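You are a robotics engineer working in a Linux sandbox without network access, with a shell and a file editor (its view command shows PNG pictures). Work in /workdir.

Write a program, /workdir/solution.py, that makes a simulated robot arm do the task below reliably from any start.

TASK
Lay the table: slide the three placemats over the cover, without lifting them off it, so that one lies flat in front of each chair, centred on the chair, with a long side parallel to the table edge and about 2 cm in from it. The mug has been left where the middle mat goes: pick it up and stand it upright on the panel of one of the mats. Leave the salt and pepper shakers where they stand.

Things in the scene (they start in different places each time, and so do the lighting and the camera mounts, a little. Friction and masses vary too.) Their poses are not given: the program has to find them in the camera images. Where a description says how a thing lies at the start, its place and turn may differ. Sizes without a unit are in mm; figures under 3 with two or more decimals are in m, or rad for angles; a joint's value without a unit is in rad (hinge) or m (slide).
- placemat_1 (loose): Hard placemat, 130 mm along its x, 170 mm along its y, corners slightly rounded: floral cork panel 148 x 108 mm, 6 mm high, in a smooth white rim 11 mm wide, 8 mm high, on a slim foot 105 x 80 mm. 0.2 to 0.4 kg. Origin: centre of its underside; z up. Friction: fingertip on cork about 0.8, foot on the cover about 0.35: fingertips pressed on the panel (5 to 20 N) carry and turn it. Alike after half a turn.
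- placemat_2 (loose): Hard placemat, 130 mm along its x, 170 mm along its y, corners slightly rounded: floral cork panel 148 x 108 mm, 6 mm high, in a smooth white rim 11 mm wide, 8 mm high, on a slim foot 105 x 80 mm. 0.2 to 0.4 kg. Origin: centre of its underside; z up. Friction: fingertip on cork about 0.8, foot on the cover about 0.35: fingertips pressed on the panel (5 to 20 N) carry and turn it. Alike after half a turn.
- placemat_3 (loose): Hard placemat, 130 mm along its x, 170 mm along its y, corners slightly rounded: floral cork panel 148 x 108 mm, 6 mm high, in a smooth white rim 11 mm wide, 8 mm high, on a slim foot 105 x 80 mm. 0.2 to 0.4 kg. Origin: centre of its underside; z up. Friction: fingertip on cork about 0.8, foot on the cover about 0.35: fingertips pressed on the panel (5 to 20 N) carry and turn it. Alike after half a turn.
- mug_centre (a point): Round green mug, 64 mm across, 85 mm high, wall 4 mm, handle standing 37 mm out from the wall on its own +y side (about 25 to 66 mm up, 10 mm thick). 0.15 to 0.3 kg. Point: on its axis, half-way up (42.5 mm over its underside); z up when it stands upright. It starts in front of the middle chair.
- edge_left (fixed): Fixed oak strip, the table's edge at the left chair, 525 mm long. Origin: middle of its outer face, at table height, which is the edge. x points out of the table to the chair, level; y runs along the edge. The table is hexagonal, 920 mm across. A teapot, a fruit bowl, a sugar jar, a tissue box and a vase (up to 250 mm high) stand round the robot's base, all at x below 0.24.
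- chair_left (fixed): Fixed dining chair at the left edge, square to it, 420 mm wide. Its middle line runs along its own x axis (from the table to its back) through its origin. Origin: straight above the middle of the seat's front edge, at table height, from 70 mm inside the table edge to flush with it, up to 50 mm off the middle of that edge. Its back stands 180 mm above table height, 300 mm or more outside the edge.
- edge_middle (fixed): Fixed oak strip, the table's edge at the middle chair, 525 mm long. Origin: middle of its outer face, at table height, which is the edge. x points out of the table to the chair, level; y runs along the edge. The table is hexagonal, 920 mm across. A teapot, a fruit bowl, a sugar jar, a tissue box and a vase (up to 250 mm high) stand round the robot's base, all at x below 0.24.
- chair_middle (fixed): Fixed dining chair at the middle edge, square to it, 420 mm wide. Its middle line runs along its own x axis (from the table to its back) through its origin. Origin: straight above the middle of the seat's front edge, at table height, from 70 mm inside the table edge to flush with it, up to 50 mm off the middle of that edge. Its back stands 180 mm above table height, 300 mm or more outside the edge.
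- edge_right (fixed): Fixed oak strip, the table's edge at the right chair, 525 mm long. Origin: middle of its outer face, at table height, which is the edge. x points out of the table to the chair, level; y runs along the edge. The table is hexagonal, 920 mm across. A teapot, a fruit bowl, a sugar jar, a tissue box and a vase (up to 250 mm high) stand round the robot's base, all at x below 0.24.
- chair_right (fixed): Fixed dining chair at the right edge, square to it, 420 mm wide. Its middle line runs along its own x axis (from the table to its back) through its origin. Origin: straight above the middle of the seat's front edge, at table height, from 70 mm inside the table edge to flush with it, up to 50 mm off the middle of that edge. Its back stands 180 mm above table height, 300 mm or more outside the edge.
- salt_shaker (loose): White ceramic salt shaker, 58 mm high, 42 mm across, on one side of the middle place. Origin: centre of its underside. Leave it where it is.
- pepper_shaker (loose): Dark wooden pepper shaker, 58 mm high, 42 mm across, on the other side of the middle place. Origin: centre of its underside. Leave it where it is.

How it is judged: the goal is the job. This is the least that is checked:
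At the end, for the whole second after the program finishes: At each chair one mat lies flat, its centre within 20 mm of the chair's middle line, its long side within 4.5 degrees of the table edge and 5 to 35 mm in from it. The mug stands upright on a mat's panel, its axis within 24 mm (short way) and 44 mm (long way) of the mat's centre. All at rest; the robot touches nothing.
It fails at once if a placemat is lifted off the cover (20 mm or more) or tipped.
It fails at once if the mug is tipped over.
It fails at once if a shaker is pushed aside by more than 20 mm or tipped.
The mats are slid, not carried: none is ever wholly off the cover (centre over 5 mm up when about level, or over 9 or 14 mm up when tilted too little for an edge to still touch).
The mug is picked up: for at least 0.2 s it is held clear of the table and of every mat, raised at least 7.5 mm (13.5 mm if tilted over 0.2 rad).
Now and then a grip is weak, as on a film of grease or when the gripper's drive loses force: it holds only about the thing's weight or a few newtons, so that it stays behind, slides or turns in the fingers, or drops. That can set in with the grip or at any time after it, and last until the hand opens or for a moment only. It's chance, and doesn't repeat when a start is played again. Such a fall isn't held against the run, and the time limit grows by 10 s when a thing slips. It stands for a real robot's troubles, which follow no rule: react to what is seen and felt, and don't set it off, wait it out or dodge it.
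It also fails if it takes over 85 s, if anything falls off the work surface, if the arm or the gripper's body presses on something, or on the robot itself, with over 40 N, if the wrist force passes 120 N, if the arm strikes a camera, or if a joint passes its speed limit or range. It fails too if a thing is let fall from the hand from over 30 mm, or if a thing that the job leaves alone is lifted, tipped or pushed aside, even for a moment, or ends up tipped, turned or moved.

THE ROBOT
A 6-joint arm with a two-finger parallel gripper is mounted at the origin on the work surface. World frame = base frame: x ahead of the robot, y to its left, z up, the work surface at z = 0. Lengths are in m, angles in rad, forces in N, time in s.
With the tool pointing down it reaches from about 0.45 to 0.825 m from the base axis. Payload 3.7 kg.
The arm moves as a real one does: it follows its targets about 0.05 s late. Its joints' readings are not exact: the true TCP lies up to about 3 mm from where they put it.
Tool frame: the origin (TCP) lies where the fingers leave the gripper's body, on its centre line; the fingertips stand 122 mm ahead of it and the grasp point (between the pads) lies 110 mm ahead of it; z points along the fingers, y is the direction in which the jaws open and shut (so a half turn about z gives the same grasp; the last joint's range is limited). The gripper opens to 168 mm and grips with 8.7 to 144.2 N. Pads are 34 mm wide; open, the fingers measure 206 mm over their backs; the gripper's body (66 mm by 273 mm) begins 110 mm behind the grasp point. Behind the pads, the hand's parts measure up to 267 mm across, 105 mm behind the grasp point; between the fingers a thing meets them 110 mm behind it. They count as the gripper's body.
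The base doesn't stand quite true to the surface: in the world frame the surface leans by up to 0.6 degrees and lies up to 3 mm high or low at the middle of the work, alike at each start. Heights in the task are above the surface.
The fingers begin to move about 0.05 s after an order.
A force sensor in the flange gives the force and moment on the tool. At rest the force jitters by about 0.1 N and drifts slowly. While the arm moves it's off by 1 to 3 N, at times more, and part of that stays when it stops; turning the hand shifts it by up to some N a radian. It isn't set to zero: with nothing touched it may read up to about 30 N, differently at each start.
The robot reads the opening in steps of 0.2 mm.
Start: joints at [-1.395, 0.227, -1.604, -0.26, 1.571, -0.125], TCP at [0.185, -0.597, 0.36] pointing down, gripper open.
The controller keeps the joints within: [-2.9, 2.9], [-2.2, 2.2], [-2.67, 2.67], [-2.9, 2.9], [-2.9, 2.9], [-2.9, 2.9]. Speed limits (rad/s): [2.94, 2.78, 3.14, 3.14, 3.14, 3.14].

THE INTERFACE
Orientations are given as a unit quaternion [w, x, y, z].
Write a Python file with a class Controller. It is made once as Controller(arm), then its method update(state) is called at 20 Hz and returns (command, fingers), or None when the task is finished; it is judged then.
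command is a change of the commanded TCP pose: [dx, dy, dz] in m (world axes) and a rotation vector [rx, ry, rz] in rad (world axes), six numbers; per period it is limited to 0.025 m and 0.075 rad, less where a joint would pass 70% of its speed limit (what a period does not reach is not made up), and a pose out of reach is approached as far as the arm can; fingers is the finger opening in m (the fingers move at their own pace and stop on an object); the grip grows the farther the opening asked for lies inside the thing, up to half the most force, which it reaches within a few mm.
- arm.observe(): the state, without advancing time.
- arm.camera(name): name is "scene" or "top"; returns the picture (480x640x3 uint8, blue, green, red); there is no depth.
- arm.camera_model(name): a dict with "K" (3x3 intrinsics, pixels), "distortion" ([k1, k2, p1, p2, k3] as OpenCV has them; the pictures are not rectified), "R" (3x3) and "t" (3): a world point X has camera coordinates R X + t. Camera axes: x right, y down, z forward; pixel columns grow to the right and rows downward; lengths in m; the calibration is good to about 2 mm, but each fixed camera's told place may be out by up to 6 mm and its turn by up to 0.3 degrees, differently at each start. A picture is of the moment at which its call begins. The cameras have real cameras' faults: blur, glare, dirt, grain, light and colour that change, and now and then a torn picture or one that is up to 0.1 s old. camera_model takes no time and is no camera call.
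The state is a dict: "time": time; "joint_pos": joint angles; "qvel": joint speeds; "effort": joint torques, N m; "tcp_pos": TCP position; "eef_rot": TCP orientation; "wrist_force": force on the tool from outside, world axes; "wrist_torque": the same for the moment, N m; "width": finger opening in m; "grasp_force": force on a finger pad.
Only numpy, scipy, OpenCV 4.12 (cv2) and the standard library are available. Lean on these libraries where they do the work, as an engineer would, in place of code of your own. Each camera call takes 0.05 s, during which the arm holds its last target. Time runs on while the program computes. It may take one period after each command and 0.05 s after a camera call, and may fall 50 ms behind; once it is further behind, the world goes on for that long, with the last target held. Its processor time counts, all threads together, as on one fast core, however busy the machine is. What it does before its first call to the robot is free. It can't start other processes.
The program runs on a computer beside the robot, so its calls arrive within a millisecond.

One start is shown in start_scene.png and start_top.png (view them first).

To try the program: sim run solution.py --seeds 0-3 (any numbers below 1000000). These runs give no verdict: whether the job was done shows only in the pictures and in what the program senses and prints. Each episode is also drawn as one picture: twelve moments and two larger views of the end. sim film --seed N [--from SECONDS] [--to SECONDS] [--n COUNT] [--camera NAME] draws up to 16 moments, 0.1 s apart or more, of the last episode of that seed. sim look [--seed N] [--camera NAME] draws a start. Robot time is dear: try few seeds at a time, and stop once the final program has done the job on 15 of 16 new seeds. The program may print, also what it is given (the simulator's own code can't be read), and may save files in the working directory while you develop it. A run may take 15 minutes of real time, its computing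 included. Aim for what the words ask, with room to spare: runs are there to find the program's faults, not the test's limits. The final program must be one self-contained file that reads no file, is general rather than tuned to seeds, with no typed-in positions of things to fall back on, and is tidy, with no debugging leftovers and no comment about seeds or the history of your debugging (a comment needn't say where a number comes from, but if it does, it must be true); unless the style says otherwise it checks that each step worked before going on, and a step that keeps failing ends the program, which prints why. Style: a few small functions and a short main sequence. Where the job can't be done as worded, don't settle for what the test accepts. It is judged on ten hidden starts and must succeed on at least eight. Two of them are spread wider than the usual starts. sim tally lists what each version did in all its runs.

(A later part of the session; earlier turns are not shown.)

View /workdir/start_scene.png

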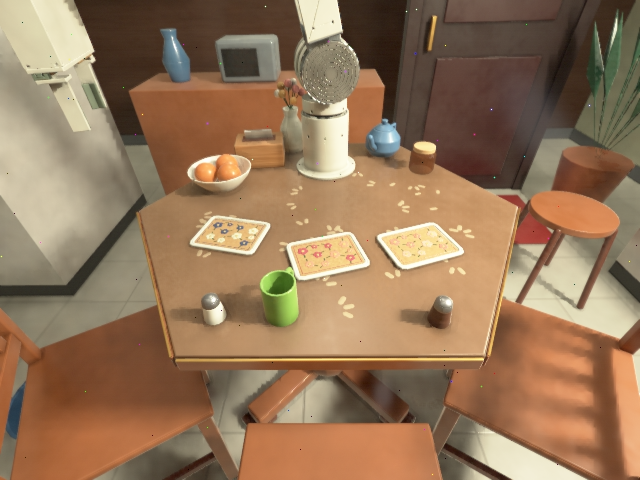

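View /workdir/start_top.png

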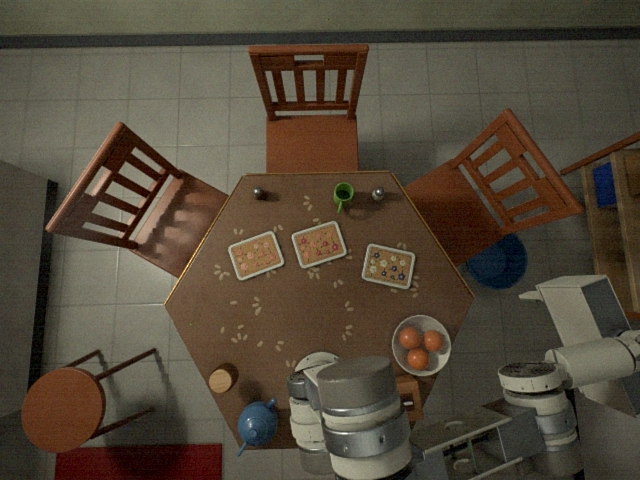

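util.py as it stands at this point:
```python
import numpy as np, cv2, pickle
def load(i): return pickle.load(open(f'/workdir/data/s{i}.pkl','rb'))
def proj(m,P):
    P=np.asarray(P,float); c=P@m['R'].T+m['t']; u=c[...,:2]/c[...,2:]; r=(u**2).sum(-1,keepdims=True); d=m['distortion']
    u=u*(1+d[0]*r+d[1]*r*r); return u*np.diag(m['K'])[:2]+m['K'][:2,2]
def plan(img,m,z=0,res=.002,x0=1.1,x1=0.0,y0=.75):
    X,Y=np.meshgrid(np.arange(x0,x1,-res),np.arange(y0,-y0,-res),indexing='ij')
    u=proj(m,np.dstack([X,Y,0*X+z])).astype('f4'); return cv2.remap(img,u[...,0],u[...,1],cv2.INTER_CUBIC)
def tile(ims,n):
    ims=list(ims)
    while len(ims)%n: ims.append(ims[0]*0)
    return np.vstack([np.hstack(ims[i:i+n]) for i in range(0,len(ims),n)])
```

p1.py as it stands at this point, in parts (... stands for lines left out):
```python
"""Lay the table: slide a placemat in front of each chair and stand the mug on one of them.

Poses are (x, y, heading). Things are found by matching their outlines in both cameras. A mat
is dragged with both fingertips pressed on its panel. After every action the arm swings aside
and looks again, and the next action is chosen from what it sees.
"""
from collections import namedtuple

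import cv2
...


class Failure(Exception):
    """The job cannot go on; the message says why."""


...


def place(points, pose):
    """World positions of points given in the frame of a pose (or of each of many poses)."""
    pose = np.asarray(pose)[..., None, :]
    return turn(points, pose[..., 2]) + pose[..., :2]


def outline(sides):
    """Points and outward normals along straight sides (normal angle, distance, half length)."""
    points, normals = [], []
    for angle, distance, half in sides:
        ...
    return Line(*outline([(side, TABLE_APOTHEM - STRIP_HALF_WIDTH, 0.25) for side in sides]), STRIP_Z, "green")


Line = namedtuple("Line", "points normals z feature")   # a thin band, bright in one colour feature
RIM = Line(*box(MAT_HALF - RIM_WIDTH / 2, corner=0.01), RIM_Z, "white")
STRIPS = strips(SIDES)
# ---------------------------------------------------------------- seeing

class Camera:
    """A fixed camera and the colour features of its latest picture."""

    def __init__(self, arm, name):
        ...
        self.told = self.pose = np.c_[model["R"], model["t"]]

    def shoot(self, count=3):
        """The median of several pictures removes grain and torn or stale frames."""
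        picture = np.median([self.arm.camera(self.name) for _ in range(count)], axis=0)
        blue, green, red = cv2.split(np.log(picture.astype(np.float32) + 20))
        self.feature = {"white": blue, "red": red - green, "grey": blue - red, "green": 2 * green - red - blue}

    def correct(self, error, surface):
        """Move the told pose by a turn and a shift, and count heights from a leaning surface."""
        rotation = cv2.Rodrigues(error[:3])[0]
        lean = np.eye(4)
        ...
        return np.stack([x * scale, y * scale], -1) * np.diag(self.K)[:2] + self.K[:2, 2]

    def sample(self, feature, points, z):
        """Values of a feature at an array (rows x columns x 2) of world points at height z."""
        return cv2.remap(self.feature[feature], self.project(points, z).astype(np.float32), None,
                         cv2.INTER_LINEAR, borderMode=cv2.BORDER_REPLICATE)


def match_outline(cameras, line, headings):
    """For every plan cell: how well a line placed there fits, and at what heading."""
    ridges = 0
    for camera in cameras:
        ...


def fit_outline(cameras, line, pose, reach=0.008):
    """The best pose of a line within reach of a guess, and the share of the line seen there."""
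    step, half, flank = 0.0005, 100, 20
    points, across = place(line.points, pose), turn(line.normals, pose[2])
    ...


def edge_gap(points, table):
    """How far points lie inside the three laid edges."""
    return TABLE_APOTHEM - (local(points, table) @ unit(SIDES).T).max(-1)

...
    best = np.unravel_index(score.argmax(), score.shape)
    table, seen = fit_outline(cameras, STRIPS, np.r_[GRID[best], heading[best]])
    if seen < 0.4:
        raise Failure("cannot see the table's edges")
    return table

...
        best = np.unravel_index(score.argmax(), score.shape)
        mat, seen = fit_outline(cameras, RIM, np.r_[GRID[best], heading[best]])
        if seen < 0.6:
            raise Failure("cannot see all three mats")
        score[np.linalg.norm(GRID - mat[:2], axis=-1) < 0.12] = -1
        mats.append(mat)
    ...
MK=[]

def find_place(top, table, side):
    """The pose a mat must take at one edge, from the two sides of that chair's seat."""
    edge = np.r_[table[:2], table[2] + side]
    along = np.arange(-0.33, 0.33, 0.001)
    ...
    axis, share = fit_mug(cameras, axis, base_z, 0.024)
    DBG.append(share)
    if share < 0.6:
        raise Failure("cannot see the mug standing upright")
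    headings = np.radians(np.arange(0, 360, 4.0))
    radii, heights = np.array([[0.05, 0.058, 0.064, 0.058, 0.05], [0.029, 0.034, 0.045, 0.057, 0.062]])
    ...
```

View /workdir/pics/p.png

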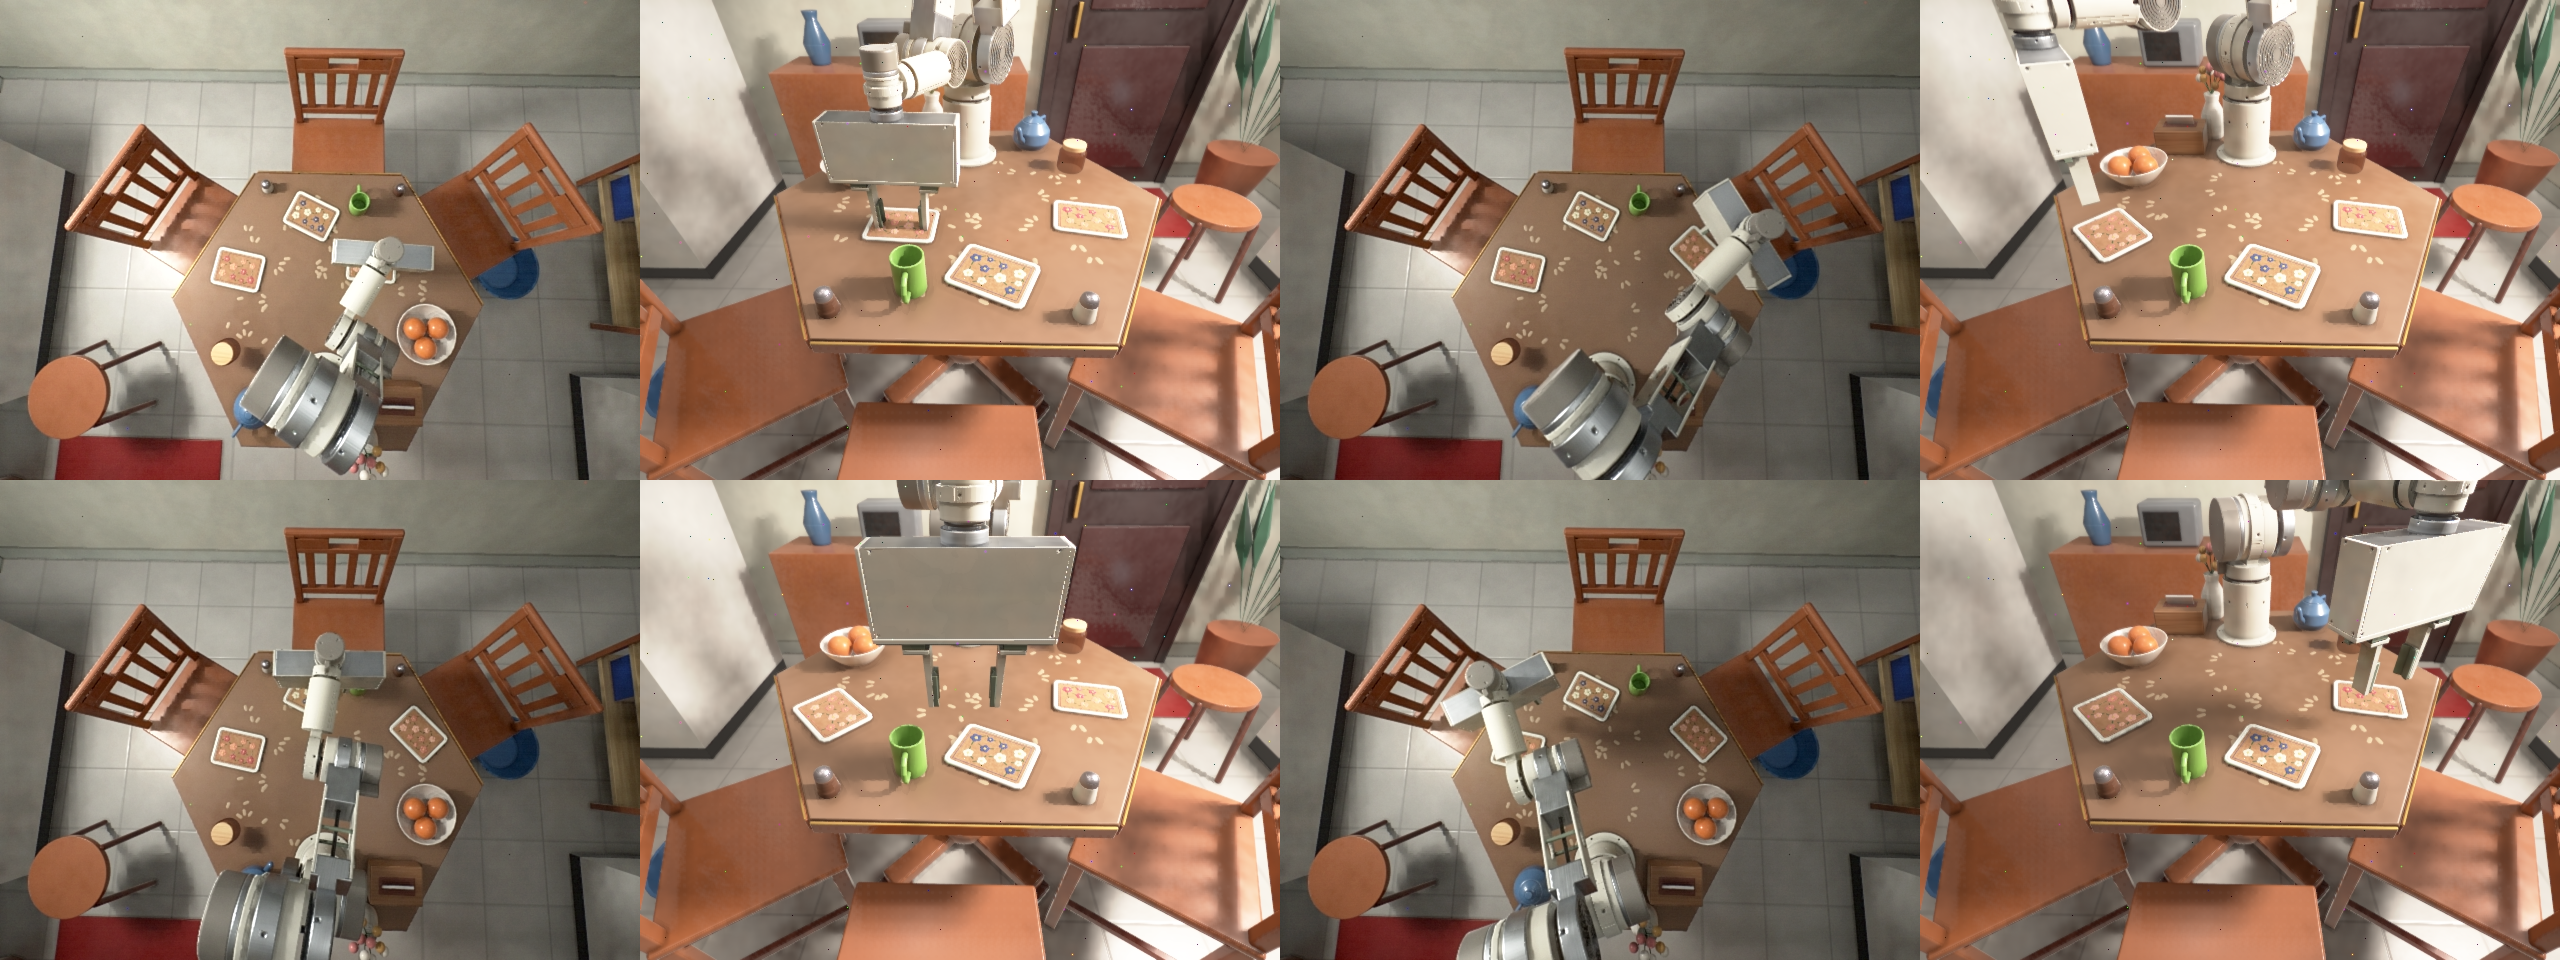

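```bash
cd /workdir; cat > solution.py <<'E'
"""Lay the table: slide a placemat in front of each chair and stand the mug on one of them.

Things are found by matching their outlines in both cameras. A mat is dragged with both
fingertips pressed on its panel. After every action the arm draws back and looks again, and the
next action is chosen from what it sees, so a step that went wrong is done again.
Poses are (x, y, heading), in m and rad; a mat's heading is the direction of its short sides.
"""
from collections import Counter, namedtuple

import cv2
import numpy as np
from scipy.optimize import least_squares, linear_sum_assignment
from scipy.spatial.transform import Rotation

cv2.setNumThreads(1)

# Sizes of things.
MAT_HALF = np.array([0.065, 0.085])
RIM_WIDTH, RIM_Z, PANEL_Z = 0.011, 0.008, 0.006
MUG_RADIUS, MUG_HEIGHT, HANDLE_REACH = 0.032, 0.085, 0.069
SHAKER_RADIUS = 0.021
TABLE_APOTHEM, STRIP_WIDTH, STRIP_Z = 0.46, 0.006, 0.003
SEAT_HALF_WIDTH, SEAT_Z = 0.21, -0.30
CLUTTER_X = 0.24                        # the bowl, the jar and the rest stand behind this line
SIDES = np.radians([60, 0, -60])        # outward normals of the laid edges
NAMES = ["left mat", "middle mat", "right mat"]

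# The job.
INSET = 0.02
MAT_TOLERANCE = np.array([0.005, 0.007, np.radians(1.5)])   # across the edge, along it, turn
MUG_TOLERANCE = np.array([0.012, 0.025])
MARGIN = 0.018                          # room wanted round a moving thing
TRIES = 5

# The hand. Heights are those of the fingertips.
PERIOD = 0.05
FINGER_LENGTH, SENSOR_TO_TIPS = 0.122, 0.30
FINGERS_HALF = np.array([0.017, 0.072])  # footprint of the open fingers
OPEN, PRESS_OPENING, GRIP_OPENING = 0.104, 0.088, 0.05
PRESS_FORCE, TOUCH_FORCE, LEAST_GRIP = 14.0, 4.0, 15.0
TRAVEL_Z, GRIP_Z, CARRY_LIFT = 0.125, 0.038, 0.025
LOOKOUT = np.array([0.43, 0.0, 0.0])    # here the arm hides none of the three places

# Plan view of the space in front of the robot.
CELL = 0.003
GRID = np.dstack(np.meshgrid(np.arange(0, 0.9, CELL), np.arange(-0.66, 0.66, CELL), indexing="ij"))

Line = namedtuple("Line", "points normals z feature")   # a thin band, bright in one colour feature
Fixtures = namedtuple("Fixtures", "table places shakers")


class Failure(Exception):
    """The job cannot go on; the message says why."""


# ---------------------------------------------------------------- geometry

def unit(angle):
    return np.stack([np.cos(angle), np.sin(angle)], -1)


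def half_turn(angle):
    """The smallest angle that is the same as this one for a thing alike after half a turn."""
    return (angle + np.pi / 2) % np.pi - np.pi / 2


def turn(points, angle):
    x, y, cos, sin = points[..., 0], points[..., 1], np.cos(angle), np.sin(angle)
    return np.stack([x * cos - y * sin, x * sin + y * cos], -1)


def place(points, pose):
    """World positions of points given in the frame of a pose (or of each of many poses)."""
    pose = np.asarray(pose)[..., None, :]
    return turn(points, pose[..., 2]) + pose[..., :2]


def local(points, pose):
    return turn(points - pose[:2], -pose[2])


def peak(score):
    return np.unravel_index(score.argmax(), score.shape)


def outline(sides):
    """Points and outward normals along straight sides (normal angle, distance, half length)."""
    points, normals = [], []
    for angle, distance, half in sides:
        along = np.linspace(-half, half, int(half / 0.003) + 1)[:, None]
        points.append(distance * unit(angle) + along * unit(angle + np.pi / 2))
        normals.append(np.tile(unit(angle), (len(along), 1)))
    return np.vstack(points), np.vstack(normals)


def box(half, corner=0.0):
    return outline([(k * np.pi / 2, half[k % 2], half[1 - k % 2] - corner) for k in range(4)])


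def strips(sides):
    middle = TABLE_APOTHEM - STRIP_WIDTH / 2
    return Line(*outline([(side, middle, 0.25) for side in sides]), STRIP_Z, "green")


def edge_gap(points, table):
    """How far points lie inside the three laid edges."""
    return TABLE_APOTHEM - (local(points, table) @ unit(SIDES).T).max(-1)


def mat_gap(points, mat):
    beyond = abs(local(points, mat)) - MAT_HALF
    return np.linalg.norm(beyond.clip(0), axis=-1) + beyond.max(-1).clip(None, 0)


def disc_gap(points, centre, radius):
    return np.linalg.norm(points - centre[:2], axis=-1) - radius


RIM = Line(*box(MAT_HALF - RIM_WIDTH / 2, corner=0.01), RIM_Z, "white")
MUG_WALL = MUG_RADIUS * unit(np.linspace(0, 2 * np.pi, 24, endpoint=False))


# ---------------------------------------------------------------- seeing

class Camera:
    """A fixed camera and the colour features of its latest picture."""

    def __init__(self, arm, name):
        model = arm.camera_model(name)
        self.arm, self.name = arm, name
        self.K, self.distortion = np.array(model["K"]), np.array(model["distortion"])
        self.told = self.pose = np.c_[model["R"], model["t"]]
        self.mug_green = None

    def shoot(self, count=3):
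        """The median of several pictures removes grain and torn or stale frames."""
        pictures = [self.arm.camera(self.name) for _ in range(count)]
        picture = np.median(pictures, axis=0) if count > 1 else pictures[0]
        blue, green, red = cv2.split(np.log(picture.astype(np.float32) + 20))
        self.feature = {"white": blue, "grey": blue - red, "red": red - green,
                        "green": 2 * green - red - blue}

    def correct(self, error, surface):
        """Move the told pose by a turn and a shift, and count heights from a leaning surface."""
        lean = np.eye(4)
        lean[2, [0, 1, 3]] = surface
        self.pose = cv2.Rodrigues(error[:3])[0] @ self.told @ lean
        self.pose[:, 3] += error[3:]

    def project(self, points, z):
        x, y, depth = (a * points[..., 0] + b * points[..., 1] + c * z + d for a, b, c, d in self.pose)
        r2 = (x * x + y * y) / depth ** 2
        scale = (1 + self.distortion[0] * r2 + self.distortion[1] * r2 * r2) / depth
        return np.stack([x * scale, y * scale], -1) * np.diag(self.K)[:2] + self.K[:2, 2]

    def sample(self, feature, points, z):
        """Values of a feature at an array (rows x columns x 2) of world points at height z."""
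        return cv2.remap(self.feature[feature], self.project(points, z).astype(np.float32), None,
                         cv2.INTER_LINEAR, borderMode=cv2.BORDER_REPLICATE)

    def on_mug(self, points, z):
        """From 0 to 1: how surely each point is seen on the mug."""
        return (3.5 * self.sample("green", points, z) / self.mug_green - 0.5).clip(0, 1)


def match_line(cameras, line, headings):
    """For every plan cell: how well a line placed there fits, and at what heading."""
    ridges = 0
    for camera in cameras:
        plan = cv2.GaussianBlur(camera.sample(line.feature, GRID, line.z), None, 0.7)
        ridges += np.sqrt(cv2.morphologyEx(plan, cv2.MORPH_TOPHAT, np.ones((7, 7))).clip(0, 0.3))
    ridges = cv2.GaussianBlur(ridges, None, 1) - cv2.GaussianBlur(ridges, None, 6)
    pad, (rows, columns) = int(1.5 * abs(line.points).max() / CELL), ridges.shape
    ridges = np.pad(ridges, pad)
    shifts = np.rint(turn(line.points[::2], headings[:, None]) / CELL).astype(int) + pad
    scores = np.array([sum(ridges[i:i + rows, j:j + columns] for i, j in cells) for cells in shifts])
    return scores.max(0), headings[scores.argmax(0)]


def fit_line(cameras, line, pose, reach=0.008):
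    """The best pose of a line within reach of a guess, and the share of the line seen there."""
    step, half, flank = 0.0005, 100, 20     # profiles across the line: sample spacing, then counts
    across = turn(line.normals, pose[2])
    rays = place(line.points, pose)[:, None] + np.arange(-half, half + 1)[:, None] * step * across[:, None]
    ridges = []
    for camera in cameras:
        profile = cv2.GaussianBlur(camera.sample(line.feature, rays, line.z), None, sigmaX=4, sigmaY=1)
        inner, outer = np.roll(profile, flank, 1), np.roll(profile, -flank, 1)
        ridge = (profile - (inner + outer) / 2 - abs(inner - outer) / 4).clip(0)
        ridges.append(ridge / (ridge + 0.2))
    jacobian = np.c_[across, (turn(line.points, np.pi / 2) * line.normals).sum(1)]
    cube = np.stack(np.meshgrid(*[np.linspace(-1, 1, 11)] * 3), -1).reshape(-1, 3)
    cube[:, 2] /= 2 * abs(jacobian[:, 2]).max()
    rows, change = np.arange(len(rays)), np.zeros(3)
    for span in (reach, reach / 4, reach / 16):
        changes = change + span * cube
        columns = np.rint(changes @ jacobian.T / step + half).astype(int).clip(0, 2 * half)
        best = sum(ridges)[rows, columns].sum(1).argmax()
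        change = changes[best]
    return pose + change, (np.max(ridges, 0)[rows, columns[best]] > 0.15).mean()


def find_table(cameras):
    score, heading = match_line(cameras, strips(SIDES), np.radians(np.arange(-8, 9)))
    table, seen = fit_line(cameras, strips(SIDES), np.r_[GRID[peak(score)], heading[peak(score)]])
    if seen < 0.4:
        raise Failure("cannot see the table's edges")
    return table


def find_mats(cameras, table):
    score, heading = match_line(cameras, RIM, np.radians(np.arange(-90, 90, 5)))
    score[(edge_gap(GRID, table) < 0.03) | (GRID[..., 0] < CLUTTER_X)] = -np.inf
    mats = []
    for _ in range(12):
        best = peak(score)
        mat, seen = fit_line(cameras, RIM, np.r_[GRID[best], heading[best]])
        if seen > 0.75:
            mats.append(mat)
        if len(mats) == 3:
            return np.array(mats)
        score[disc_gap(GRID, GRID[best], 0.12 if seen > 0.75 else 0.015) < 0] = -np.inf
    raise Failure("cannot see all three mats")


def align(cameras, table, mats):
    """Adjust cameras, surface and things together until the pictures agree; returns the table."""
    things = np.array([table, *mats])
    parts = [(strips([side]), 0, 0.6) for side in SIDES] + [(RIM, i, 2.0) for i in (1, 2, 3)]
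    marks = []
    for camera in cameras:
        for line, i, weight in parts:
            pose, seen = fit_line([camera], line, things[i], 0.02)
            points, tangents = line.points[::4], turn(line.normals[::4], np.pi / 2)
            pixels = camera.project(place(points, pose), line.z)
            along = camera.project(place(points + 0.001 * tangents, pose), line.z) - pixels
            across = turn(along, np.pi / 2) / np.linalg.norm(along, axis=1, keepdims=True)
            marks.append((camera, points, line.z, i, pixels, across * weight * seen ** 2))
    spread = np.r_[np.tile([0.003] * 3 + [0.0035] * 3, 2), 0.005, 0.005, 0.003]

    def misfit(x):
        """x holds the two cameras' errors, the surface's lean and height, and the four poses."""
        for camera, error in zip(cameras, x[:12].reshape(2, 6)):
            camera.correct(error, x[12:15])
        poses = x[15:].reshape(4, 3)
        return np.concatenate([x[:15] / spread] + [
            ((camera.project(place(points, poses[i]), z) - pixels) * across).sum(1)
            for camera, points, z, i, pixels, across in marks])

    start = np.r_[np.zeros(15), things.ravel()]
    best = least_squares(misfit, start, loss="soft_l1", x_scale=0.01, max_nfev=15).x
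    misfit(best)    # leaves the cameras corrected
    return best[15:18]


def find_place(top, table, side):
    """The pose a mat must take at one edge, from the two sides of that chair's seat."""
    edge = table + [0, 0, side]
    along = np.arange(-0.33, 0.33, 0.001)
    patch = np.dstack(np.meshgrid(TABLE_APOTHEM + np.arange(0.14, 0.28, 0.004), along, indexing="ij"))
    seat = cv2.GaussianBlur(top.sample("red", place(patch, edge), SEAT_Z), None, 2.5)
    rise = np.median(np.gradient(seat, axis=1), 0)
    centres = np.arange(-0.09, 0.09, 0.0005)[:, None]
    halves = SEAT_HALF_WIDTH + np.arange(-0.008, 0.008, 0.0005)
    score = (np.sqrt(np.interp(centres - halves, along, rise).clip(0))
             + np.sqrt(np.interp(centres + halves, along, -rise).clip(0))).max(1)
    if score.max() < 0.06:
        raise Failure("cannot see one of the chairs")
    centre = np.array([[TABLE_APOTHEM - INSET - MAT_HALF[0], centres[score.argmax(), 0]]])
    return np.r_[place(centre, edge)[0], edge[2]]


def standing_height(point, mats):
    return PANEL_Z * any(mat_gap(point[:2], mat) < 0 for mat in mats)


def find_mug(cameras, table, mats):
    """The mug's pose, heading towards its handle."""
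    def green_share(points, heights):
        return np.mean([camera.on_mug(points, base + heights) for camera in cameras], (0, 2))

    plans = [cv2.blur(camera.sample("green", GRID, MUG_HEIGHT / 2), (15, 15)) for camera in cameras]
    best = peak(sum(plans) * (edge_gap(GRID, table) > 0))
    for camera, plan in zip(cameras, plans):
        camera.mug_green = max(plan[best], 0.1)
    axis, base = GRID[best], standing_height(GRID[best], mats)
    for span in (0.024, 0.004):
        axes = axis + np.dstack(np.meshgrid(*[np.linspace(-span, span, 17)] * 2)).reshape(-1, 2)
        wall = sum(green_share(axes[:, None] + MUG_WALL, z) for z in (0.002, MUG_HEIGHT - 0.002)) / 2
        axis = axes[wall > wall.max() - 0.01].mean(0)
    if wall.max() < 0.55:
        raise Failure("cannot see the mug standing upright")
    headings = np.radians(np.arange(0, 360, 4))
    radii, heights = np.array([[50, 58, 64, 58, 50], [29, 34, 45, 57, 62]]) / 1000
    handle = green_share(axis + unit(headings)[:, None] * radii[:, None], heights)
    return np.r_[axis, headings[np.argmax(handle + np.roll(handle, 1) + np.roll(handle, -1))]]


def find_shakers(cameras, table, mats, mug):
    """On each side of the middle place, the spot most like a grey cap over a body."""
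    def unlike_cover(camera, feature, z):
        plan = camera.sample(feature, GRID, z)
        cover = cv2.medianBlur(cv2.normalize(plan, None, 0, 255, cv2.NORM_MINMAX, cv2.CV_8U), 41)
        return plan - (cover / 255 * np.ptp(plan) + plan.min())

    score = 0
    for camera in cameras:
        cap = cv2.blur(unlike_cover(camera, "grey", 0.052).clip(0, 0.3), (8, 8))
        body = cv2.blur(abs(unlike_cover(camera, "white", 0.015)).clip(0, 0.4), (11, 11))
        score += np.sqrt(abs(cap * body))
    ahead, aside = local(GRID, table).transpose(2, 0, 1)
    gaps = [edge_gap(GRID, table), disc_gap(GRID, mug, MUG_RADIUS + 0.016)]
    gaps += [mat_gap(GRID, mat) for mat in mats]
    score *= (np.min(gaps, 0) > SHAKER_RADIUS) & (ahead > TABLE_APOTHEM / 2)
    return [GRID[peak(score * (sign * aside > MAT_HALF[1]))] for sign in (1, -1)]


def survey(cameras):
    """Find everything that is to stay where it is."""
    for camera in cameras:
        camera.shoot(5)
    table = find_table(cameras)
    mats = find_mats(cameras, table)
    table = align(cameras, table, mats)
    shakers = find_shakers(cameras, table, mats, find_mug(cameras, table, mats))
    return Fixtures(table, np.array([find_place(cameras[0], table, side) for side in SIDES]), shakers)


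def look(cameras, fixtures):
    """The mats, in the order of their places, and the mug."""
    for camera in cameras:
        camera.shoot()
    mats = find_mats(cameras, fixtures.table)
    distances = np.linalg.norm(fixtures.places[:, None, :2] - mats[:, :2], axis=-1)
    return mats[linear_sum_assignment(distances ** 2)[1]], find_mug(cameras, fixtures.table, mats)


def mug_hangs(camera, axis, base, pictures):
    """Whether the mug is seen at this axis, with its underside not much below this height."""
    camera.shoot(pictures)
    facing = np.arctan2(*-camera.pose[2, 1::-1]) + np.linspace(-0.9, 0.9, 9)
    heights = np.arange(-0.03, 0.06, 0.001)[:, None]
    wall = np.tile(axis + MUG_RADIUS * unit(facing), (len(heights), 1, 1))
    green = camera.on_mug(wall, base + heights)
    sag = np.median(green[:30].sum(0)) * 0.001
    return sag < 0.012 and green[30:].mean() > 0.15


# ---------------------------------------------------------------- planning

def shaker_gap(points, fixtures):
    return np.min([disc_gap(points, shaker, SHAKER_RADIUS) for shaker in fixtures.shakers], 0)


def plan_path(shape, start, goal, gaps, fixtures):
    """The short curve that best keeps a shape clear of things (gaps: a plan of distances to them).

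    Returns its poses, and whether it is free of those things.
    """
    bounds = np.minimum(edge_gap(GRID, fixtures.table) - STRIP_WIDTH, GRID[..., 0] - CLUTTER_X)
    bends = np.stack(np.meshgrid(*[np.linspace(-0.18, 0.18, 13)] * 2, np.linspace(-0.5, 0.5, 5)), -1)
    knots = (start + goal) / 2 + bends.reshape(-1, 1, 3) * [1, 1, goal[2] - start[2]]
    t = np.linspace(0, 1, 21)[:, None]
    paths = (1 - t) ** 2 * start + 2 * t * (1 - t) * knots + t ** 2 * goal
    cells = np.rint((place(shape, paths) - GRID[0, 0]) / CELL).astype(int)
    cells = np.ravel_multi_index((cells[..., 0], cells[..., 1]), gaps.shape, mode="clip")
    gap, bound = gaps.take(cells).min(-1), bounds.take(cells).min(-1)
    shortfall = (MARGIN - gap).clip(0) ** 2 + (MARGIN - bound).clip(0) ** 2
    effort = np.linalg.norm(np.diff(paths, axis=1) * [1, 1, 0.05], axis=-1).sum(1)
    best = np.argmin(effort + 3000 * shortfall.mean(1))
    return paths[best], gap[best].min() > min(gap[best, 0], 0.006) - CELL


def plan_slide(i, mats, mug, fixtures):
    gaps = [shaker_gap(GRID, fixtures), disc_gap(GRID, mug, MUG_RADIUS),
            disc_gap(GRID, mug[:2] + 0.045 * unit(mug[2]), 0.016)]
    gaps += [mat_gap(GRID, mat) for mat in np.delete(mats, i, 0)]
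    goal = fixtures.places[i]
    start = np.r_[mats[i, :2], goal[2] + half_turn(mats[i, 2] - goal[2])]
    path, free = plan_path(box(MAT_HALF, 0.005)[0][::2], start, goal, np.min(gaps, 0), fixtures)
    return path, free and mat_gap(mug[:2], mats[i]) > MUG_RADIUS - 0.008


def plan_carry(mug, mat, fixtures):
    """The hand's path from the mug to the middle of a mat, with the jaws clear of the handle."""
    fingers = box(FINGERS_HALF)[0][::3]
    grasps = np.array([[*mug[:2], half_turn(mug[2] + skew)] for skew in np.linspace(-0.45, 0.45, 7)])
    room = shaker_gap(place(fingers, grasps), fixtures).min(1).clip(None, 2 * MARGIN)
    grasp = grasps[np.argmax(room - 0.002 * abs(grasps[:, 2]))]
    shape = np.vstack([fingers, MUG_WALL[::2], HANDLE_REACH * unit(mug[2] - grasp[2])])
    return plan_path(shape, grasp, np.r_[mat[:2], grasp[2]], shaker_gap(GRID, fixtures), fixtures)


# ---------------------------------------------------------------- moving

def easing(distance, speed, acceleration):
    """Shares of a distance to be covered after each period, starting and ending smoothly."""
    duration = max(1.6 * distance / speed, np.sqrt(2 * np.pi * distance / acceleration), PERIOD)
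    t = np.linspace(0, 1, int(duration / PERIOD) + 2)[1:]
    return (1 - np.cos(np.pi * t)) / 2


def along(path, speed):
    """The poses to take in successive periods to follow a path."""
    lengths = np.r_[0, np.cumsum(np.linalg.norm(np.diff(path, axis=0) * [1, 1, 0.13], axis=1))]
    at = easing(lengths[-1], speed, 0.3) * lengths[-1]
    return np.transpose([np.interp(at, lengths, column) for column in path.T])


class Hand:
    """The commanded pose of the fingertips. The moves are generators of one command per period."""

    def __init__(self, state):
        self.state, self.opening = state, OPEN
        self.tilt, self.zero = np.zeros(3), np.zeros(6)
        self.tcp, self.rotation = state["tcp_pos"], Rotation.from_quat(np.roll(state["eef_rot"], -1))
        self.pose = np.r_[self.tcp[:2], np.arctan2(*self.rotation.as_matrix()[1::-1, 0])]
        self.z = self.tcp[2] - FINGER_LENGTH

    def wrench(self):
        return np.r_[self.state["wrist_force"], self.state["wrist_torque"]] - self.zero

    def command(self):
        rotation = Rotation.from_rotvec(self.tilt) * Rotation.from_euler("ZX", [self.pose[2], np.pi])
        tcp = np.r_[self.pose[:2], self.z] - rotation.apply([0, 0, FINGER_LENGTH])
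        change = np.r_[tcp - self.tcp, (rotation * self.rotation.inv()).as_rotvec()]
        self.tcp, self.rotation = tcp, rotation
        return change, self.opening

    def wait(self, duration):
        for _ in range(round(duration / PERIOD)):
            yield self.command()

    def move(self, z, pose=None):
        """Go to a height and pose, swinging round the base."""
        start, goal = (np.array([np.hypot(x, y), np.arctan2(y, x), heading, height])
                       for x, y, heading, height in ([*self.pose, self.z],
                                                     [*(self.pose if pose is None else pose), z]))
        distance = np.linalg.norm((goal - start) * [1, max(start[0], goal[0]), 0.3, 1])
        for share in easing(distance, 0.4, 1.0):
            radius, azimuth, heading, self.z = start + share * (goal - start)
            self.pose = np.r_[radius * unit(azimuth), heading]
            yield self.command()

    def travel(self, pose):
        yield from self.move(TRAVEL_Z, pose)
        yield from self.wait(0.2)
        if np.linalg.norm(self.state["tcp_pos"] - self.tcp) > 0.01:
            raise Failure("the arm cannot reach %s" % pose.round(3))

    def touch_down(self, lowest):
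        """Creep down until something is felt; returns whether it was."""
        yield from self.wait(0.25)
        self.zero = self.zero + self.wrench()
        while self.z > lowest and self.wrench()[2] < TOUCH_FORCE:
            self.z -= 0.0005
            yield self.command()
        return self.wrench()[2] >= TOUCH_FORCE

    def press(self):
        """Adjust height and roll to share the pressing force evenly; returns whether it is so."""
        force, moment = np.split(self.wrench(), 2)
        axis = np.r_[unit(self.pose[2]), 0]
        uneven = (moment + np.cross([0, 0, SENSOR_TO_TIPS], force)) @ axis
        self.z += np.clip(1e-5 * (force[2] - PRESS_FORCE), -0.0002, 0.0003)
        self.tilt = self.tilt + np.clip(0.0015 * uneven, -0.0012, 0.0012) * axis
        return abs(force[2] - PRESS_FORCE) < 4 and abs(uneven) < 0.25

    def gripping(self):
        return abs(self.state["width"] - 2 * MUG_RADIUS) < 0.006 and self.state["grasp_force"] > LEAST_GRIP

    def withdraw(self):
        yield from self.move(TRAVEL_Z)
        self.opening = OPEN
        yield from self.travel(LOOKOUT)


def slide_mat(hand, path):
    hand.opening = PRESS_OPENING
    yield from hand.travel(path[0])
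    yield from hand.move(PANEL_Z + 0.008)
    if not (yield from hand.touch_down(PANEL_Z - 0.012)):
        print("felt no mat under the fingers")
        return
    for _ in range(40):
        if hand.press():
            break
        yield hand.command()
    for hand.pose in [*along(path, 0.15), *[path[-1]] * 4]:
        hand.press()
        yield hand.command()


def carry(hand, camera, path, base):
    """Carry the lifted mug along a path, stopping as soon as it is felt or seen to slip."""
    for step, hand.pose in enumerate(along(path, 0.15)):
        yield hand.command()
        if step % 6 == 0 and not mug_hangs(camera, hand.state["tcp_pos"][:2], base, 1):
            yield from hand.wait(0.2)
            if not mug_hangs(camera, hand.pose[:2], base, 3):
                return False
        if not hand.gripping():
            return False
    return True


def move_mug(hand, camera, path, mats):
    base = standing_height(path[0], mats)
    yield from hand.travel(path[0])
    yield from hand.move(base + GRIP_Z)
    yield from hand.wait(0.1)
    hand.opening = GRIP_OPENING
    yield from hand.wait(0.6)
    if hand.gripping():
        yield from hand.move(CARRY_LIFT + GRIP_Z)
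        yield from hand.wait(0.15)
        if not (yield from carry(hand, camera, path, CARRY_LIFT)):
            print("the mug slipped")
        yield from hand.touch_down(standing_height(hand.pose, mats) + GRIP_Z - 0.008)
    else:
        print("no firm grip on the mug")
    hand.opening = OPEN
    yield from hand.wait(0.5)


# ---------------------------------------------------------------- the job

def is_laid(mat, goal, slack):
    error = np.r_[local(mat[:2], goal), half_turn(mat[2] - goal[2])]
    return (abs(error) < slack * MAT_TOLERANCE).all()


def next_action(hand, scene, fixtures, mats, mug, laid):
    """Slide a mat whose way is free, side mats first; else take the mug to a laid mat."""
    for i in (2, 0, 1):
        if not laid[i]:
            path, free = plan_slide(i, mats, mug, fixtures)
            if free:
                return NAMES[i], slide_mat(hand, path)
    for mat in sorted(mats[laid], key=lambda mat: disc_gap(mug[:2], mat, 0)):
        path, free = plan_carry(mug, mat, fixtures)
        if free:
            return "mug", move_mug(hand, scene, path, mats)
    raise Failure("no mat and no mug has a free way to its place")


def lay_table(arm, hand):
    cameras = [Camera(arm, "top"), Camera(arm, "scene")]
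    fixtures = survey(cameras)
    laid, tries = [False] * 3, Counter()
    while True:
        mats, mug = look(cameras, fixtures)
        # A mat once laid gets more slack, so that noise in the pictures does not undo it.
        laid = [is_laid(mat, goal, 1.8 if was else 1) for mat, goal, was in zip(mats, fixtures.places, laid)]
        if all(laid) and any((abs(local(mug[:2], mat)) < MUG_TOLERANCE).all() for mat in mats):
            return
        name, action = next_action(hand, cameras[1], fixtures, mats, mug, laid)
        tries[name] += 1
        if tries[name] > TRIES:
            raise Failure("the %s is not in place after %d tries" % (name, TRIES))
        yield from action
        yield from hand.withdraw()


class Controller:
    def __init__(self, arm):
        self.hand = Hand(arm.observe())
        self.job = lay_table(arm, self.hand)

    def update(self, state):
        self.hand.state = state
        try:
            return next(self.job)
        except StopIteration:
            print("the table is laid")
        except Failure as failure:
            print("stopped:", failure)
        return None
E
cat > dbg_tail.py <<'E'

import pickle as _pk
np.set_printoptions(precision=1,suppress=True,linewidth=200)
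_L=[];_P=[];_H=[None];_id=[0]
_look=look
def look(cameras,fx):
    mats,mug=_look(cameras,fx)
    print('%.1f'%_H[0].state['time'],*[np.r_[local(m[:2],g)*1000,np.degrees(half_turn(m[2]-g[2]))] for m,g in zip(mats,fx.places)],'mug',min((local(mug[:2],m)*1000 for m in mats),key=np.linalg.norm),np.degrees(mug[2]).round())
    return mats,mug
_na=next_action
def next_action(*a):
    r=_na(*a); print('   ->',r[0]); return r
_mh=mug_hangs
def mug_hangs(camera,axis,base,n):
    r=_mh(camera,axis,base,n)
    facing = np.arctan2(*-camera.pose[2, 1::-1]) + np.linspace(-0.9, 0.9, 9)
    heights = np.arange(-0.03, 0.06, 0.001)[:, None]
    g = camera.on_mug(np.tile(axis + MUG_RADIUS * unit(facing), (len(heights), 1, 1)), base + heights)
    print('(%d: %.0f %.2f)'%(n,np.median(g[:30].sum(0)),g[30:].mean()),end=' '); return r
_sh=Camera.shoot
def shoot(self,count=3):
    _sh(self,count)
    if count>1: _P.append((self.name,_H[0].state['time'],self.pose.copy(),{k:v.astype('f2') for k,v in self.feature.items()}))
Camera.shoot=shoot
_pr=Hand.press;_tag=['']
def press(self): _tag[0]='press'; return _pr(self)
Hand.press=press
_td=Hand.touch_down
def touch_down(self,low):
    r=yield from _td(self,low); print('     touch',r,'%.1f'%(self.z*1000),'tilt',self.tilt*1000); return r
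Hand.touch_down=touch_down
_C=Controller
class Controller(_C):
    def update(self,st):
        h=_H[0]=self.hand; _tag[0]=''
        if not _L: _id[0]=int(abs(st['wrist_force'][0])*1e4); print('id',_id[0])
        c=_C.update(self,st)
        _L.append(dict(st,pose=h.pose.copy(),z=h.z,tilt=h.tilt.copy(),w=h.wrench(),tag=_tag[0],tcp=h.tcp))
        if c is None: _pk.dump((_L,_P),open('/workdir/logs/%d.pkl'%_id[0],'wb'))
        return c
E
mkdir -p logs; cat > t2.py <<'E'
import glob,time,sys
from util import load,tile
from solution import *
class A:
    def __init__(s,d): s.d=d; s.i=0
    def camera_model(s,n): return s.d[n+'_m']
    def camera(s,n): s.i+=1; return s.d[n][s.i%4]
ims=[]
for k in range(14):
    a=A(load(k)); C=[Camera(a,n) for n in ('top','scene')]
    t=time.process_time(); fx=survey(C); t1=time.process_time(); mats,mug=look(C,fx); t2=time.process_time()
    im=np.full((400,700,3),255,'u1'); px=lambda P:np.rint(np.c_[350-np.atleast_2d(P)[:,1]*650,(0.78-np.atleast_2d(P)[:,0])*650]).astype(int)
    cor=np.array([[1,1],[1,-1],[-1,-1],[-1,1]])*MAT_HALF
    cv2.polylines(im,[px(place(unit(np.radians([90,30,-30,-90]))*.531,fx.table))],False,(0,0,0))
    cv2.line(im,(0,351),(700,351),(0,0,0))
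    for s in fx.shakers: cv2.circle(im,tuple(px(s)[0].tolist()),14,(0,0,0),-1)
    cv2.circle(im,tuple(px(mug[:2])[0].tolist()),21,(0,160,0),-1); cv2.polylines(im,[px(place(np.array([[0,0],[.069,0]]),mug))],False,(0,160,0),6)
    out=[]
    for i,col in zip((2,0,1),((255,0,0),(0,0,255),(200,0,200))):
        if i==1:
            j=min((0,2),key=lambda j:disc_gap(mug[:2],mats[j],0)); p,f=plan_carry(mug,mats[j],fx); out.append(f)
            for q in p[::4]: cv2.polylines(im,[px(place(cor/MAT_HALF*FINGERS_HALF,q))],True,(0,160,0))
            mug=np.r_[mats[j,:2],mug[2]]
        p,f=plan_slide(i,mats,mug,fx); out.append(f)
        for q in p[::2]: cv2.polylines(im,[px(place(cor,q))],True,col,1)
        cv2.polylines(im,[px(place(cor,p[0]))],True,col,3); mats[i]=p[-1]
    print(k,[bool(o) for o in out],'%.2f %.2f %.2f'%(t1-t,t2-t1,time.process_time()-t2)); ims.append(im)
cv2.imwrite('pics/plans.png',tile(ims,3))
E
OMP_NUM_THREADS=1 python3 t2.py
```

View /workdir/pics/plans.png

```text
0 [True, False, True, True] 1.17 0.28 0.37
1 [True, True, True, True] 0.87 0.24 0.38
2 [True, True, True, True] 0.80 0.31 0.42
3 [True, True, True, True] 0.88 0.31 0.40
4 [True, True, True, True] 0.87 0.27 0.41
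5 [True, True, True, True] 0.91 0.30 0.39
6 [True, True, True, True] 0.82 0.28 0.38
7 [True, True, True, True] 0.80 0.40 0.36
8 [True, True, True, True] 0.86 0.23 0.35
9 [True, True, True, True] 0.89 0.25 0.33
10 [True, True, True, True] 0.80 0.46 0.34
11 [True, True, True, True] 0.82 0.38 0.39
12 [True, True, True, True] 0.90 0.25 0.37
13 [True, True, True, True] 0.81 0.25 0.38
```

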